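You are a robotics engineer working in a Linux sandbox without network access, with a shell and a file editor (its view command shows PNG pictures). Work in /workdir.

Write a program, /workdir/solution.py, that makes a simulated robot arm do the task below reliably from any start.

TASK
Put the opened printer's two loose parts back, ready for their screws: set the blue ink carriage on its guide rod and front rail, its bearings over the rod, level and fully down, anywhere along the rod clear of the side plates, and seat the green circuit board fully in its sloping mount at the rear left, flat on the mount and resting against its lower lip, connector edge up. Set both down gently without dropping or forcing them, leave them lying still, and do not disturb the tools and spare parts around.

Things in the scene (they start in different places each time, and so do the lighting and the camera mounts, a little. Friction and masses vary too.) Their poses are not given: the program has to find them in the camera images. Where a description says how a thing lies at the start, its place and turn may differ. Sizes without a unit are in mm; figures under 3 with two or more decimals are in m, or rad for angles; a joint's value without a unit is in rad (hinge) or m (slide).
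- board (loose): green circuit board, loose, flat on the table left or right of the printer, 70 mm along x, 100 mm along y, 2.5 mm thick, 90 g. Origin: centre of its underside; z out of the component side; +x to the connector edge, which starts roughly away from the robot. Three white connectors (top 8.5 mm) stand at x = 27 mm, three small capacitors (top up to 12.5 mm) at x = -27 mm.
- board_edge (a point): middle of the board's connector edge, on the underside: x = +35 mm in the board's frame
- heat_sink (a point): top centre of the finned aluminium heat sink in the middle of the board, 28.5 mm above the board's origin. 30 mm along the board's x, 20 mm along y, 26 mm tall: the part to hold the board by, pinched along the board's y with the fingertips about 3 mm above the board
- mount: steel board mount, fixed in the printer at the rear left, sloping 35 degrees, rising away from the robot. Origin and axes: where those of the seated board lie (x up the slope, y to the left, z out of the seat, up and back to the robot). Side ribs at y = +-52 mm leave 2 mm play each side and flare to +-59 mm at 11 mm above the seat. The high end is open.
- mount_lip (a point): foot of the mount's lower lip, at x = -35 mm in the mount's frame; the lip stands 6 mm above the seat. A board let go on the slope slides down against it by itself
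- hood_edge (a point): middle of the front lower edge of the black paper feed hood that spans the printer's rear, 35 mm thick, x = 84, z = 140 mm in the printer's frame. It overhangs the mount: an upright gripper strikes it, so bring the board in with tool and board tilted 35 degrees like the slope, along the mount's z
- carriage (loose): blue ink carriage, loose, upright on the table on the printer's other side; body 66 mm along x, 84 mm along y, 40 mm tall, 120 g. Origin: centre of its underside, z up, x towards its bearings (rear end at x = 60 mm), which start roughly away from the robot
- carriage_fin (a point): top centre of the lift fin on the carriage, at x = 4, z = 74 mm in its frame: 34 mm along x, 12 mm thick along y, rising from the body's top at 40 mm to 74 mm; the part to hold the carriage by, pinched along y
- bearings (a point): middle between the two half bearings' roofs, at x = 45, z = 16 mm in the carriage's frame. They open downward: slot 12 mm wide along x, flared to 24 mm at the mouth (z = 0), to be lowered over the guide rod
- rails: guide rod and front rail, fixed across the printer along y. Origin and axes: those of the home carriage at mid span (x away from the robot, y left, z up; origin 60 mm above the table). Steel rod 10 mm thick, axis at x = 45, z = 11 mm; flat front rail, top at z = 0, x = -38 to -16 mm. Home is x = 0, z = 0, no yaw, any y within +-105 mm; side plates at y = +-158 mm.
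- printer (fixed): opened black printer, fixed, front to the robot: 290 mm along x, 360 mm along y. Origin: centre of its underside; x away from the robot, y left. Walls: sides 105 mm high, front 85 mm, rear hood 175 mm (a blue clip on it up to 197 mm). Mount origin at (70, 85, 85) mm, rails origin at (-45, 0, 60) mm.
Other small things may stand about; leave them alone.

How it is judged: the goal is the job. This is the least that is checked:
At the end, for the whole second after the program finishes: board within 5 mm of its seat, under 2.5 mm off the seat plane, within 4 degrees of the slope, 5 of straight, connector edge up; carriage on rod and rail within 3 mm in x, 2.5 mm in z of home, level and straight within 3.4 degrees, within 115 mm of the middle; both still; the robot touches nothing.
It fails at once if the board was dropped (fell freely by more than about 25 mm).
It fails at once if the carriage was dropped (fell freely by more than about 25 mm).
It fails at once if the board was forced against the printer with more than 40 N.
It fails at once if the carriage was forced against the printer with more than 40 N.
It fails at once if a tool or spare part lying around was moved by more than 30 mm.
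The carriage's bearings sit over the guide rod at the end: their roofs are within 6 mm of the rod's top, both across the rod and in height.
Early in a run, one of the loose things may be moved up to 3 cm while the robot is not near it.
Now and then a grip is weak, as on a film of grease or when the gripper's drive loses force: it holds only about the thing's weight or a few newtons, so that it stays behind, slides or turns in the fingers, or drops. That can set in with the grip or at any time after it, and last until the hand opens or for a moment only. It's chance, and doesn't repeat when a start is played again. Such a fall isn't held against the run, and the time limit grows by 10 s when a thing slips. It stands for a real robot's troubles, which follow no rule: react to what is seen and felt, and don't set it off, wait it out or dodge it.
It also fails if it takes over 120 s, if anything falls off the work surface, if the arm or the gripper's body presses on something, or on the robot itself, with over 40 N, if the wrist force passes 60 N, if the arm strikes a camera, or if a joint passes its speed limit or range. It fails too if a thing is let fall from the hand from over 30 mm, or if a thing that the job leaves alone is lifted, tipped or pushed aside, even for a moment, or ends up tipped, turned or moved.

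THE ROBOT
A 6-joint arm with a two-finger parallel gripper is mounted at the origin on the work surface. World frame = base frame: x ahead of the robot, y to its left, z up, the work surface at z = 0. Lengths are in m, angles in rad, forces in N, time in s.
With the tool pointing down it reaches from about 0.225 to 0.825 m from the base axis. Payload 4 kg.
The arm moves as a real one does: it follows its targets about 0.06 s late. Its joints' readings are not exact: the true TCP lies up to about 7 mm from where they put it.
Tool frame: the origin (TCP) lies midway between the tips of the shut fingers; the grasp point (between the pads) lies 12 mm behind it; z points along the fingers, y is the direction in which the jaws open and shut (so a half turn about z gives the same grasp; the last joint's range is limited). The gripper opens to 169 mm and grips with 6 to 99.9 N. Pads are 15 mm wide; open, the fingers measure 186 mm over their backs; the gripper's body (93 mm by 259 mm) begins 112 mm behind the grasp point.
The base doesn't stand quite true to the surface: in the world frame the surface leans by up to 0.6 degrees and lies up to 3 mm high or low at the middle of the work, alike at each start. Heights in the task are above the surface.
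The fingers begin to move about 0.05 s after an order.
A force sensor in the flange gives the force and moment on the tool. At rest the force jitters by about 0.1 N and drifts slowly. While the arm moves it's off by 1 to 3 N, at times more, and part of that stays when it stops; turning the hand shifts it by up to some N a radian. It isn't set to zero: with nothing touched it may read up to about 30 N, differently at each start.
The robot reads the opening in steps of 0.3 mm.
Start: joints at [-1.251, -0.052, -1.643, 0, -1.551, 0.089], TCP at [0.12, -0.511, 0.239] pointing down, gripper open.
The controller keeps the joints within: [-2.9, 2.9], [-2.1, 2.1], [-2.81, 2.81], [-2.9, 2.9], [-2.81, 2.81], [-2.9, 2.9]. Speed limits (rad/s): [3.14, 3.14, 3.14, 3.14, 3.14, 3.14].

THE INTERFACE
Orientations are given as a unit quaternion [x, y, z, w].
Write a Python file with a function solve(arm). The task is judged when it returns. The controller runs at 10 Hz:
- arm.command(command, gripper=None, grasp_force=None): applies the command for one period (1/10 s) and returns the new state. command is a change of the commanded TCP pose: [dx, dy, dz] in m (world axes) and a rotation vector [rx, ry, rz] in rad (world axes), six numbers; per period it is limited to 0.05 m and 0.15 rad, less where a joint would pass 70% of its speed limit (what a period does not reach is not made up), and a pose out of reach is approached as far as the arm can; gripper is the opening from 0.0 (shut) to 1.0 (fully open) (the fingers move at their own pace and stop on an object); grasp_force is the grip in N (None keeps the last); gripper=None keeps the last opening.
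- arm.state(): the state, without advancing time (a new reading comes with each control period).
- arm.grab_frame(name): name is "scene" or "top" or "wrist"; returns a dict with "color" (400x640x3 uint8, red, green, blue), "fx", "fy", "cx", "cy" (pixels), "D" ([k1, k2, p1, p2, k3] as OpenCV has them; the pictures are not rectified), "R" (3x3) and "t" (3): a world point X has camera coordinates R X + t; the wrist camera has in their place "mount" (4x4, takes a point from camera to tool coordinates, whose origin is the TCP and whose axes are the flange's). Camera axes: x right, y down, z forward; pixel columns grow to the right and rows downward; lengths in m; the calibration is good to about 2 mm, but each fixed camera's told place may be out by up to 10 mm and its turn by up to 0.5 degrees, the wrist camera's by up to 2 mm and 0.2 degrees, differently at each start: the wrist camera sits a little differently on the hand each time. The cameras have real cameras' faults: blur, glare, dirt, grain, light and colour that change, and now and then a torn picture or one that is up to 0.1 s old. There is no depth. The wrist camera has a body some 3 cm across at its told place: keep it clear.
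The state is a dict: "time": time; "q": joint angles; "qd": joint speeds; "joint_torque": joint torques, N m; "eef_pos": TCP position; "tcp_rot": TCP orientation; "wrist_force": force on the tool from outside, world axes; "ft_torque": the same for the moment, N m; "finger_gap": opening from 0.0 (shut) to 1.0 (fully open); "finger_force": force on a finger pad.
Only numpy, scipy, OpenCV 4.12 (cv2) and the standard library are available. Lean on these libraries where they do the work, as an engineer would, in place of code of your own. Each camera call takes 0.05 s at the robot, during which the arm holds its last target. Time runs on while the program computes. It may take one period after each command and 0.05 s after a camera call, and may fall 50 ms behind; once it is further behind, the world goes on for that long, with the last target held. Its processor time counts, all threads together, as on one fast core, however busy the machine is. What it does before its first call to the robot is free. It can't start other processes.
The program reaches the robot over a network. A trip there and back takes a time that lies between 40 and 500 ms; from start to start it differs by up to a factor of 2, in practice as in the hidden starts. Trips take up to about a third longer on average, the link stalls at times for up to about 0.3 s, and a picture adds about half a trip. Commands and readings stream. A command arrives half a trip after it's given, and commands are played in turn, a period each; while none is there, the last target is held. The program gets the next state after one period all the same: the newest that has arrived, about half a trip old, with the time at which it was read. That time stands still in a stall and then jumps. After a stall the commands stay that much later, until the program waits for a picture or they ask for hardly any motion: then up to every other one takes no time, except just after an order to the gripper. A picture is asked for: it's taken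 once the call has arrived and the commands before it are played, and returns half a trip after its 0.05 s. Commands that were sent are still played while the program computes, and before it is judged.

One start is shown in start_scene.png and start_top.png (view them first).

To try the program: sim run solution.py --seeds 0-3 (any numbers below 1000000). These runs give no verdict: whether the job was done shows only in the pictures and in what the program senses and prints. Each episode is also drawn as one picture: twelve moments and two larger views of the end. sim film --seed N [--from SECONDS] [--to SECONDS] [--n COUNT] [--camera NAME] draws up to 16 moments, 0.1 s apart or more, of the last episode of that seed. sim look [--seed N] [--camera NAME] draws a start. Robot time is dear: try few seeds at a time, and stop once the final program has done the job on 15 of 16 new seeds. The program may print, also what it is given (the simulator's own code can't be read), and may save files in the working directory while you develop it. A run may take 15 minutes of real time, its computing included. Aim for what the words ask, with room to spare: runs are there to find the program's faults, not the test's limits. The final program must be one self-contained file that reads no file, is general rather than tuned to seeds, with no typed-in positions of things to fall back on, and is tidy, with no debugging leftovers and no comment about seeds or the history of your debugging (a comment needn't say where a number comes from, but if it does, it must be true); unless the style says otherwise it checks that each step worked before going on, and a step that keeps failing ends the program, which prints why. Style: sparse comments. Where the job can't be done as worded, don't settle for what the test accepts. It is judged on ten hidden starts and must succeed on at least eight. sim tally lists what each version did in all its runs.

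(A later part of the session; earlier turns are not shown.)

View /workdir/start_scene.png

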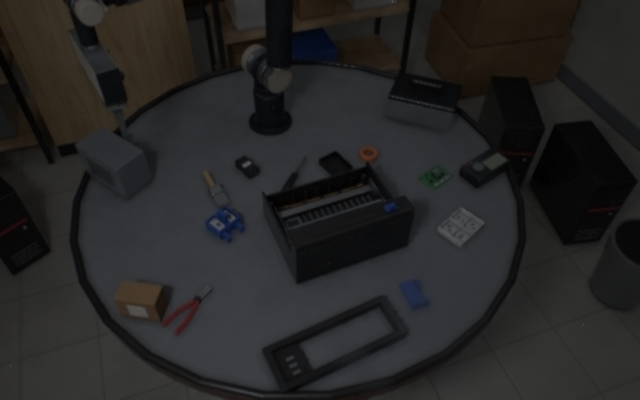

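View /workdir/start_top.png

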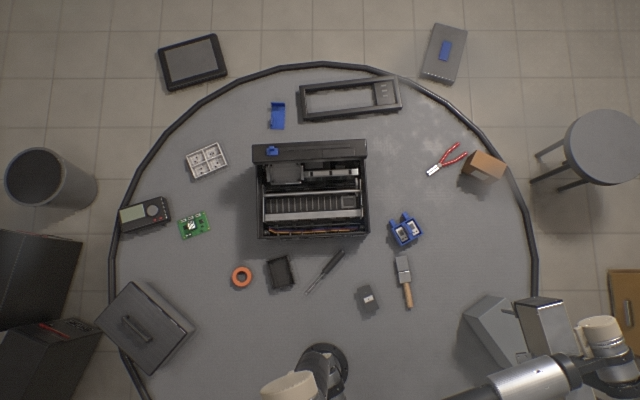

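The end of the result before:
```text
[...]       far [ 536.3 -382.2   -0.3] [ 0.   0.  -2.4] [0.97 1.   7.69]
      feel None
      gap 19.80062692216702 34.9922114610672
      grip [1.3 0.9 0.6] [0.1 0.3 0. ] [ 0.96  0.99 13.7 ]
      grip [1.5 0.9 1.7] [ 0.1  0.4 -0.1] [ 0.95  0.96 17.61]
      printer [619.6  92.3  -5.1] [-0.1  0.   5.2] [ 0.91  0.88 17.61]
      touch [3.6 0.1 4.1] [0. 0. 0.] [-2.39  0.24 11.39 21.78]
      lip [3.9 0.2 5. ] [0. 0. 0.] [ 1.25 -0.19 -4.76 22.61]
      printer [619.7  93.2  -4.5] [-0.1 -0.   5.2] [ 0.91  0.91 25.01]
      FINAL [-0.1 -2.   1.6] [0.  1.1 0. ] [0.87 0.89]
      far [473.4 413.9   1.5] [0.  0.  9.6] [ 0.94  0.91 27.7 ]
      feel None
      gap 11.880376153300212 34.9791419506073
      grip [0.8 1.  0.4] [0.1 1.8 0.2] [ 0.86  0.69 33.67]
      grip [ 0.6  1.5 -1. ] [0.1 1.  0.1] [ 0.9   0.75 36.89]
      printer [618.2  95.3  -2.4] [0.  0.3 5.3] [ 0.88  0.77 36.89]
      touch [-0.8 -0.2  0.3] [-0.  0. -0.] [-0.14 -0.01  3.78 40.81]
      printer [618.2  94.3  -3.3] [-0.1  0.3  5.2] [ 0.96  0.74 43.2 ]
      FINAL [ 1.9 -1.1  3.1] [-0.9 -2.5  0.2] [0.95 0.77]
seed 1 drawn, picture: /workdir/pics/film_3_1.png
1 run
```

```bash
cd /workdir; cat > dev/lg.py <<'E'
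import sys,pickle,numpy as np,cv2
from scipy.spatial.transform import Rotation as R
np.set_printoptions(precision=1,suppress=True,linewidth=200)
L,F=pickle.load(open(f'dev/log/{sys.argv[1]}.pkl','rb'))
I=[cv2.putText(f['color'][:300,:,::-1].copy(),'%.1f'%s['time'],(5,20),0,.7,(0,0,255),2) for n,f,s in F if n=='wrist'];I+=[0*I[0]]*(-len(I)%3)
cv2.imwrite('dev/a.png',np.vstack([np.hstack(I[i:i+3]) for i in range(0,len(I),3)]))
a=list(map(float,sys.argv[2:]));P=np.zeros(3)
for t0,t1 in zip(a[::2],a[1::2]):
  p0=None
  for c,g,s in L:
    P=P+c[:3]
    if t0<=s['time']<=t1:
        H=R.from_quat(s['tcp_rot']).as_matrix()*[1,-1,-1]
        if p0 is None:p0=s['eef_pos'];P=0*P
        print('%.2f'%s['time'],'cmd',P@H*1e3,'pos',(s['eef_pos']-p0)@H*1e3,'F',s['wrist_force']@H,'qd %.3f gap %.1f %.1f'%(abs(s['qd']).max(),s['finger_gap']*169,s['finger_force']),g if g is not None else '')
  print()
E
python3 dev/lg.py 12508 9.5 13.7 18.8 24 38 42
```

View /workdir/dev/a.png

View /workdir/pics/film_3_1.png

```text
9.51 cmd [0. 0. 0.] pos [0. 0. 0.] F [ 3.1 -1.  -3.6] qd 0.063 gap 37.9 0.0 
9.58 cmd [-0.   0.  -2.7] pos [-0.3  0.2 -3.4] F [ 3.1 -0.4 -2.5] qd 0.074 gap 37.9 0.0 
9.70 cmd [ 0.   0.  -4.3] pos [-0.6  0.4 -8.8] F [ 3.7 -1.  -2.9] qd 0.072 gap 37.9 0.0 
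9.79 cmd [ 0.  -0.  -4.8] pos [ -0.7   0.4 -12.6] F [ 3.2 -1.6 -2.6] qd 0.066 gap 37.9 0.0 
9.89 cmd [ 0.  -0.  -4.8] pos [ -0.8   0.5 -15.8] F [ 3.4 -1.3 -3.4] qd 0.046 gap 37.9 0.0 
10.03 cmd [ 0.  -0.  -4.8] pos [ -0.8   0.5 -18.3] F [ 3.3 -1.1 -3.7] qd 0.020 gap 37.9 0.0 
10.12 cmd [ 0.  -0.  -4.8] pos [ -0.7   0.4 -18.8] F [ 3.4 -1.  -3. ] qd 0.008 gap 37.9 0.0 
10.22 cmd [ 0.   0.  -5.5] pos [ -0.7   0.4 -18.9] F [ 3.4 -1.1 -3.2] qd 0.002 gap 37.9 0.0 
10.31 cmd [ 0.   0.  -6.2] pos [ -0.7   0.4 -18.8] F [ 3.2 -1.  -3.3] qd 0.004 gap 37.9 0.0 
10.43 cmd [ 0.  0. -7.] pos [ -0.7   0.4 -18.9] F [ 3.2 -0.8 -2.9] qd 0.004 gap 37.9 0.0 
10.52 cmd [ 0.   0.  -7.7] pos [ -0.6   0.4 -19.4] F [ 3.6 -1.3 -3.1] qd 0.011 gap 37.9 0.0 
10.62 cmd [ 0.   0.  -8.4] pos [ -0.7   0.4 -20.2] F [ 3.8 -0.8 -3.4] qd 0.014 gap 37.9 0.0 
10.71 cmd [ 0.  -0.  -9.1] pos [ -0.7   0.5 -20.8] F [ 3.5 -1.  -3.2] qd 0.013 gap 37.9 0.0 
10.82 cmd [ 0.   0.  -9.8] pos [ -0.7   0.5 -21.7] F [ 3.2 -0.8 -3.2] qd 0.011 gap 37.9 0.0 
10.91 cmd [ 0.  -0.  -9.8] pos [ -0.7   0.5 -22.3] F [ 3.7 -0.9 -3.1] qd 0.014 gap 37.9 0.0 
11.03 cmd [ 0.   0.  -9.8] pos [ -0.7   0.4 -23.2] F [ 3.5 -0.9 -3. ] qd 0.010 gap 37.9 0.0 
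11.12 cmd [ 0.  -0.  -9.8] pos [ -0.8   0.5 -23.8] F [ 3.6 -1.  -3.4] qd 0.007 gap 37.9 0.0 
11.22 cmd [ 0.  -0.  -9.8] pos [ -0.8   0.5 -23.9] F [ 3.4 -1.1 -3.3] qd 0.002 gap 37.9 0.0 
11.32 cmd [ 0.  -0.  -9.8] pos [ -0.7   0.5 -23.9] F [ 3.8 -1.2 -3.3] qd 0.003 gap 37.9 0.0 0.0
11.43 cmd [ 0.  -0.  -9.8] pos [ -0.8   0.5 -24. ] F [ 3.2 -0.9 -3.3] qd 0.003 gap 37.9 0.0 
11.53 cmd [ 0.  -0.  -9.8] pos [ -0.8   0.5 -23.9] F [ 3.4 -0.9 -3.5] qd 0.002 gap 37.9 0.0 
11.60 cmd [ 0.  -0.  -9.8] pos [ -0.8   0.5 -23.9] F [ 3.5 -0.9 -3.2] qd 0.003 gap 27.7 0.0 
11.68 cmd [ 0.  -0.  -9.8] pos [ -0.7   0.4 -23.9] F [ 3.7 -1.5 -2. ] qd 0.007 gap 19.8 35.0 
11.78 cmd [ 0.  -0.  -9.8] pos [ -0.7   0.4 -23.9] F [ 3.8 -1.1 -2.4] qd 0.003 gap 19.8 35.0 
11.92 cmd [ 0.  -0.  -9.8] pos [ -0.7   0.4 -23.9] F [ 3.3 -1.1 -2.4] qd 0.002 gap 19.8 35.0 
12.02 cmd [ 0.  -0.  -9.8] pos [ -0.8   0.4 -23.9] F [ 3.6 -1.2 -2.3] qd 0.005 gap 19.8 35.0 
12.12 cmd [ 0.   0.  -9.8] pos [ -0.7   0.4 -23.9] F [ 3.9 -1.4 -2.5] qd 0.005 gap 19.8 35.0 
12.22 cmd [ 0.  -0.  -9.8] pos [ -0.7   0.4 -23.9] F [ 3.7 -1.4 -2.2] qd 0.003 gap 19.8 35.0 
12.33 cmd [ 0.  -0.  -9.8] pos [ -0.7   0.4 -23.9] F [ 3.7 -1.4 -2.3] qd 0.003 gap 19.8 35.0 
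12.41 cmd [ 0. -0. -9.] pos [ -0.8   0.3 -23.9] F [ 3.5 -1.3 -2.3] qd 0.003 gap 19.8 35.0 
12.49 cmd [ 0.  -0.  -6.5] pos [ -0.8   0.4 -23.9] F [ 3.7 -1.2 -2.2] qd 0.005 gap 19.8 35.0 
12.62 cmd [ 0.  -0.  -2.3] pos [ -0.7   0.4 -23.9] F [ 3.8 -1.3 -2.2] qd 0.001 gap 19.8 35.0 
12.69 cmd [-0.   0.   2.7] pos [ -0.7   0.4 -23.9] F [ 3.6 -1.  -2.1] qd 0.005 gap 19.8 35.0 
12.82 cmd [-0.   0.   6.8] pos [ -0.9   0.5 -23.7] F [ 4.9 -1.6 -4.8] qd 0.060 gap 19.8 35.0 
12.92 cmd [-0.1  0.   9.3] pos [ -3.6   2.  -20.9] F [ 2.6 -0.3 -5.1] qd 0.092 gap 19.8 35.0 
13.01 cmd [-0.1  0.  10.2] pos [ -2.7   1.5 -15.4] F [ 3.2 -1.9 -4.2] qd 0.079 gap 19.8 35.0 
13.13 cmd [-0.   0.  10.2] pos [-1.5  0.8 -8.4] F [ 3.4 -0.6 -3.7] qd 0.051 gap 19.8 35.0 
13.21 cmd [-0.   0.  10.2] pos [-1.2  0.6 -5.8] F [ 3.2 -0.9 -3.9] qd 0.034 gap 19.8 35.0 
13.32 cmd [-0.   0.  10.2] pos [-1.   0.5 -4.1] F [ 3.5 -0.6 -4.9] qd 0.006 gap 19.8 35.0 

18.89 cmd [0. 0. 0.] pos [0. 0. 0.] F [-1.9 -1.  -0.3] qd 0.151 gap 19.8 35.0 
18.99 cmd [ 0.9  0.  -5.8] pos [ 1.4 -0.1 -5.7] F [-2.2 -0.4 -1.1] qd 0.144 gap 19.8 35.0 
19.11 cmd [  2.2   0.  -11.5] pos [  2.6  -0.2 -12.4] F [-2.5 -0.9 -1.2] qd 0.145 gap 19.8 35.0 
19.20 cmd [  3.7   0.  -16.4] pos [  3.2  -0.2 -17.8] F [-2.2 -0.9 -0.7] qd 0.146 gap 19.8 35.0 
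19.30 cmd [  5.    0.  -19.8] pos [  4.1  -0.3 -23.6] F [-2.4 -0.9 -1.6] qd 0.150 gap 19.8 35.0 
19.38 cmd [  5.8   0.  -21.9] pos [  5.2  -0.2 -28.3] F [-1.7 -0.9 -1.6] qd 0.145 gap 19.8 35.0 
19.50 cmd [  6.1   0.  -22.6] pos [  6.8  -0.2 -34. ] F [-1.9 -0.5 -1.1] qd 0.114 gap 19.8 35.0 
19.58 cmd [  6.1   0.  -22.6] pos [  8.   -0.3 -37. ] F [-1.9 -0.9 -1.6] qd 0.085 gap 19.8 35.0 
19.70 cmd [  6.1   0.  -22.6] pos [  9.   -0.3 -39.4] F [-2.2 -1.1 -0.9] qd 0.032 gap 19.8 35.0 
19.81 cmd [  6.1   0.  -22.6] pos [  9.3  -0.3 -40.1] F [-2.1 -1.2 -1.1] qd 0.008 gap 19.8 35.0 
19.89 cmd [  6.1   0.  -23.2] pos [  9.4  -0.3 -40.1] F [-2.4 -0.6 -1.3] qd 0.002 gap 19.8 35.0 
19.96 cmd [  6.1   0.  -23.7] pos [  9.4  -0.2 -40.1] F [-2.4 -0.7 -0.9] qd 0.003 gap 19.8 35.0 
20.10 cmd [  6.1   0.  -24.3] pos [  9.4  -0.2 -40.1] F [-2.5 -0.9 -1.2] qd 0.012 gap 19.8 35.0 
20.15 cmd [  6.1   0.  -24.9] pos [  9.3  -0.1 -40.3] F [-2.6 -0.8 -1. ] qd 0.013 gap 19.8 35.0 
20.29 cmd [  6.1   0.  -25.5] pos [  9.3  -0.1 -41.2] F [-2.3 -0.6 -1.3] qd 0.017 gap 19.8 35.0 
20.40 cmd [  6.1   0.  -26.1] pos [  9.3  -0.1 -41.8] F [-2.4 -0.9 -1.2] qd 0.014 gap 19.8 35.0 
20.50 cmd [  6.1   0.1 -26.7] pos [  9.3  -0.1 -42.5] F [-2.1 -0.7 -1.3] qd 0.013 gap 19.8 35.0 
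20.58 cmd [  6.1   0.1 -27.3] pos [  9.3  -0.2 -43. ] F [-2.2 -1.  -0.9] qd 0.013 gap 19.8 35.0 
20.70 cmd [  6.1   0.1 -27.8] pos [  9.3  -0.2 -43.6] F [-1.6 -0.9 -0.9] qd 0.015 gap 19.8 35.0 
20.80 cmd [  6.1   0.1 -28.4] pos [  9.3  -0.2 -44.2] F [-2.  -1.2 -1. ] qd 0.014 gap 19.8 35.0 
20.87 cmd [  6.    0.1 -29. ] pos [  9.3  -0.2 -44.6] F [-2.  -1.3 -1. ] qd 0.014 gap 19.8 35.0 
21.01 cmd [  6.    0.1 -29.6] pos [  9.2  -0.2 -45.5] F [-2.  -0.7 -1.1] qd 0.012 gap 19.8 35.0 
21.09 cmd [  6.    0.1 -30.2] pos [  9.3  -0.2 -45.9] F [-2.  -1.  -1.1] qd 0.009 gap 19.8 35.0 
21.19 cmd [  6.    0.1 -30.8] pos [  9.2  -0.2 -46.4] F [-1.9 -0.8 -1.2] qd 0.012 gap 19.8 35.0 
21.30 cmd [  6.    0.1 -31.4] pos [  9.2  -0.2 -47.1] F [-1.9 -0.8 -1.1] qd 0.013 gap 19.8 35.0 
21.41 cmd [  6.    0.1 -31.9] pos [  9.2  -0.2 -47.7] F [-1.9 -0.9 -1.2] qd 0.015 gap 19.8 35.0 
21.47 cmd [  6.    0.1 -32.5] pos [  9.2  -0.2 -48. ] F [-2.  -0.8 -1. ] qd 0.013 gap 19.8 35.0 
21.57 cmd [  6.    0.1 -33.1] pos [  9.2  -0.2 -48.7] F [-2.1 -0.7 -0.6] qd 0.016 gap 19.8 35.0 
21.71 cmd [  6.    0.1 -33.7] pos [  9.4  -0.2 -49. ] F [-4.5 -0.9 10.3] qd 0.005 gap 19.8 35.0 
21.78 cmd [  6.2   0.2 -31.5] pos [  9.4  -0.2 -49. ] F [-7.1 -1.4 17.4] qd 0.007 gap 19.8 35.0 
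21.91 cmd [  6.2   0.2 -30.8] pos [  9.4  -0.2 -49.1] F [-10.8  -2.2  28.1] qd 0.006 gap 19.8 35.0 
21.99 cmd [  6.2   0.2 -30.8] pos [  9.5  -0.2 -49.1] F [-12.   -2.1  32.4] qd 0.003 gap 19.8 35.0 
22.07 cmd [  6.1   0.2 -30.8] pos [  9.7  -0.2 -49. ] F [-5.3 -0.9 11.2] qd 0.020 gap 19.8 35.0 
22.18 cmd [  6.1   0.2 -30.8] pos [  9.8  -0.2 -48.9] F [-3.5 -0.5  4.1] qd 0.004 gap 19.8 35.0 
22.30 cmd [  5.5   0.2 -30.8] pos [  9.8  -0.2 -48.9] F [-3.  -0.7  3.9] qd 0.002 gap 19.8 35.0 
22.39 cmd [  5.    0.2 -30.8] pos [  9.9  -0.2 -48.8] F [-2.8 -0.8  2.3] qd 0.003 gap 19.8 35.0 
22.50 cmd [  4.4   0.2 -30.8] pos [ 10.1  -0.1 -48.7] F [-2.2 -0.7 -0.7] qd 0.003 gap 19.8 35.0 
22.61 cmd [  6.4   0.2 -30.5] pos [ 10.3  -0.2 -48.2] F [-1.3 -0.6 -1. ] qd 0.015 gap 19.8 35.0 
22.68 cmd [  6.4   0.2 -30.5] pos [  9.7  -0.4 -48.2] F [-1.4 -0.7 -1.1] qd 0.022 gap 19.8 35.0 0.21301775147928995
22.81 cmd [  6.4   0.2 -30.5] pos [  8.4  -0.5 -48.3] F [-2.2 -0.3 -1.7] qd 0.005 gap 19.8 35.0 
22.89 cmd [  6.4   0.2 -30.5] pos [  8.4  -0.4 -48.3] F [-1.8 -0.1 -1.8] qd 0.017 gap 19.8 35.0 
23.00 cmd [  6.4   0.2 -30.5] pos [  8.9  -0.3 -48.1] F [-1.1 -0.6 -0.4] qd 0.009 gap 31.4 0.0 
23.10 cmd [  6.4   0.2 -30.5] pos [  9.6  -0.2 -47.9] F [-1.6 -0.3 -0.6] qd 0.009 gap 35.4 0.0 
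23.18 cmd [  6.4   0.2 -30.5] pos [ 10.   -0.2 -47.7] F [-1.2 -0.6 -0.7] qd 0.008 gap 35.9 0.0 
23.31 cmd [  6.4   0.2 -30.5] pos [ 10.2  -0.1 -47.6] F [-1.3 -0.9 -0.6] qd 0.007 gap 35.9 0.0 
23.40 cmd [  6.4   0.2 -28.8] pos [ 10.1  -0.1 -47.7] F [-1.3 -0.8 -0.7] qd 0.004 gap 35.9 0.0 
23.50 cmd [  6.4   0.2 -23.4] pos [  9.9  -0.1 -47.9] F [-1.5 -0.5 -0.5] qd 0.003 gap 35.9 0.0 
23.57 cmd [  6.1   0.2 -14.5] pos [  9.8  -0.2 -47.9] F [-1.  -0.6 -0.7] qd 0.004 gap 35.9 0.0 
23.66 cmd [ 4.2  0.2 -2.9] pos [  9.2  -0.1 -47.8] F [-1.8 -1.  -1.1] qd 0.041 gap 35.9 0.0 
23.75 cmd [-0.5  0.2  9.3] pos [  9.9  -0.2 -45. ] F [-1.8 -0.9 -1.5] qd 0.114 gap 35.9 0.0 
23.89 cmd [-7.8  0.1 20.3] pos [ 11.3  -1.4 -34.1] F [-0.  -2.1 -2.4] qd 0.241 gap 35.9 0.0 
23.99 cmd [-16.3   0.1  29. ] pos [  9.3  -1.  -22.9] F [ 0.2  0.7 -1.9] qd 0.318 gap 35.9 0.0 

38.01 cmd [0. 0. 0.] pos [0. 0. 0.] F [ 2.7 -0.7 -4.7] qd 0.003 gap 11.9 35.0 
38.11 cmd [-0.   0.  -0.6] pos [-0.2 -0.1 -0.3] F [ 2.4 -0.6 -4.7] qd 0.009 gap 11.9 35.0 
38.21 cmd [-0.   0.  -1.2] pos [-0.6 -0.1 -0.7] F [ 2.9 -0.8 -4.6] qd 0.012 gap 11.9 35.0 
38.29 cmd [-0.   0.  -1.8] pos [-0.8 -0.2 -1.3] F [ 3.3 -0.9 -4.7] qd 0.010 gap 11.9 35.0 
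38.39 cmd [-0.   0.  -2.4] pos [-1.  -0.2 -2.1] F [ 3.  -1.1 -4.4] qd 0.011 gap 11.9 35.0 
38.48 cmd [-0.1  0.  -3. ] pos [-1.  -0.2 -2.7] F [ 3.  -0.9 -4.5] qd 0.012 gap 11.9 35.0 
38.60 cmd [-0.1  0.  -3.6] pos [-1.1 -0.2 -3.5] F [ 2.9 -0.7 -4.6] qd 0.010 gap 11.9 35.0 
38.70 cmd [-0.1  0.  -4.2] pos [-1.1 -0.2 -4.1] F [ 2.8 -0.7 -4.2] qd 0.010 gap 11.9 35.0 
38.80 cmd [-0.1  0.  -4.7] pos [-1.2 -0.2 -4.7] F [ 3.2 -0.9 -4.1] qd 0.011 gap 11.9 35.0 
38.89 cmd [-0.1  0.  -5.3] pos [-1.2 -0.2 -5.2] F [ 2.9 -0.9 -4.7] qd 0.015 gap 11.9 35.0 
38.92 cmd [-0.1  0.  -5.9] pos [-1.2 -0.2 -5.4] F [ 2.7 -0.7 -4.6] qd 0.012 gap 11.9 35.0 
38.92 cmd [-0.1  0.  -6.5] pos [-1.2 -0.2 -5.4] F [ 2.7 -0.7 -4.6] qd 0.012 gap 11.9 35.0 
39.22 cmd [-0.1  0.  -7.1] pos [-1.2 -0.2 -7.1] F [ 2.5 -0.4 -4.4] qd 0.005 gap 11.9 35.0 
39.31 cmd [-0.1  0.  -7.7] pos [-1.2 -0.2 -7.2] F [ 2.8 -0.6 -4.3] qd 0.003 gap 11.9 35.0 
39.41 cmd [-0.1  0.  -8.3] pos [-1.2 -0.2 -7.5] F [ 2.6 -0.6 -4.3] qd 0.013 gap 11.9 35.0 
39.52 cmd [-0.2  0.  -8.9] pos [-1.2 -0.2 -8.2] F [ 2.7 -0.9 -4.3] qd 0.011 gap 11.9 35.0 
39.61 cmd [-0.2  0.  -9.5] pos [-1.3 -0.2 -8.8] F [ 3.  -0.6 -4.3] qd 0.012 gap 11.9 35.0 
39.71 cmd [ -0.2   0.  -10.1] pos [-1.3 -0.2 -9.4] F [ 2.7 -0.8 -4.4] qd 0.012 gap 11.9 35.0 
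39.79 cmd [ -0.2   0.  -10.7] pos [-1.2 -0.2 -9.8] F [ 3.  -0.4 -4.5] qd 0.012 gap 11.9 35.0 
39.85 cmd [ -0.2   0.  -11.3] pos [ -1.2  -0.2 -10.2] F [ 2.6 -0.6 -4.6] qd 0.012 gap 11.9 35.0 
39.99 cmd [ -0.2   0.  -11.9] pos [ -1.3  -0.2 -11.1] F [ 2.5 -1.  -4.3] qd 0.012 gap 11.9 35.0 
40.09 cmd [ -0.2   0.  -12.5] pos [ -1.3  -0.2 -11.7] F [ 2.5 -0.9 -4.7] qd 0.010 gap 11.9 35.0 
40.20 cmd [ -0.2   0.  -13.1] pos [ -1.3  -0.2 -12.3] F [ 2.7 -0.4 -4.5] qd 0.012 gap 11.9 35.0 
40.28 cmd [ -0.2   0.  -13.7] pos [ -1.3  -0.2 -12.8] F [ 2.7 -0.5 -4.3] qd 0.010 gap 11.9 35.0 
40.42 cmd [ -0.2   0.  -14.2] pos [ -1.3  -0.2 -13.6] F [ 2.5 -0.6 -4.4] qd 0.013 gap 11.9 35.0 
40.51 cmd [ -0.3   0.  -14.8] pos [ -1.3  -0.2 -14.1] F [ 2.7 -0.5 -4.6] qd 0.012 gap 11.9 35.0 
40.59 cmd [ -0.3   0.  -15.4] pos [ -1.3  -0.2 -14.5] F [ 2.8 -0.9 -3.1] qd 0.009 gap 11.9 35.0 
40.71 cmd [ -0.3   0.  -16. ] pos [ -1.1  -0.2 -14.7] F [ 2.4 -0.7 -0.6] qd 0.017 gap 11.9 35.0 
40.81 cmd [ -1.   -0.2 -14.1] pos [ -0.9  -0.2 -14.8] F [ 2.2 -0.8  2.4] qd 0.008 gap 11.9 35.0 
40.91 cmd [ -1.   -0.2 -14.1] pos [ -0.8  -0.3 -14.9] F [ 2.1 -0.9  5.1] qd 0.006 gap 11.9 35.0 0.16568047337278108
41.00 cmd [ -1.1  -0.2 -14.1] pos [ -0.7  -0.3 -15. ] F [ 1.9 -0.9  7. ] qd 0.006 gap 11.9 35.0 
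41.10 cmd [ -1.1  -0.2 -14.1] pos [ -0.6  -0.3 -15. ] F [ 1.  -1.1  9.2] qd 0.002 gap 11.9 35.0 
41.21 cmd [ -1.1  -0.2 -14.1] pos [ -0.7  -0.3 -15. ] F [ 1.3 -1.1  6.4] qd 0.006 gap 11.9 35.0 
41.30 cmd [ -1.1  -0.2 -14.1] pos [ -1.   -0.2 -16. ] F [ 3.5 -0.5 -2.6] qd 0.036 gap 21.5 0.0 
41.36 cmd [ -1.   -0.2 -14.1] pos [ -2.   -0.3 -16.4] F [ 3.3 -0.7 -2.8] qd 0.007 gap 26.0 0.0 
41.46 cmd [ -1.   -0.2 -14.1] pos [ -2.1  -0.3 -16.5] F [ 2.8 -0.8 -2.4] qd 0.003 gap 27.7 0.0 
41.61 cmd [ -1.   -0.2 -12.3] pos [ -2.1  -0.3 -16.5] F [ 2.7 -0.7 -2.8] qd 0.002 gap 28.0 0.0 
41.71 cmd [-1.  -0.2 -6.9] pos [ -2.1  -0.3 -16.5] F [ 2.9 -0.6 -3. ] qd 0.004 gap 28.0 0.0 
41.79 cmd [-1.3 -0.2  1.9] pos [ -2.1  -0.3 -16.5] F [ 2.5 -0.7 -2.7] qd 0.001 gap 28.0 0.0 
41.91 cmd [-3.3 -0.2 13.5] pos [ -3.1  -0.4 -16.4] F [ 3.1 -0.6 -3.3] qd 0.053 gap 28.0 0.0
```

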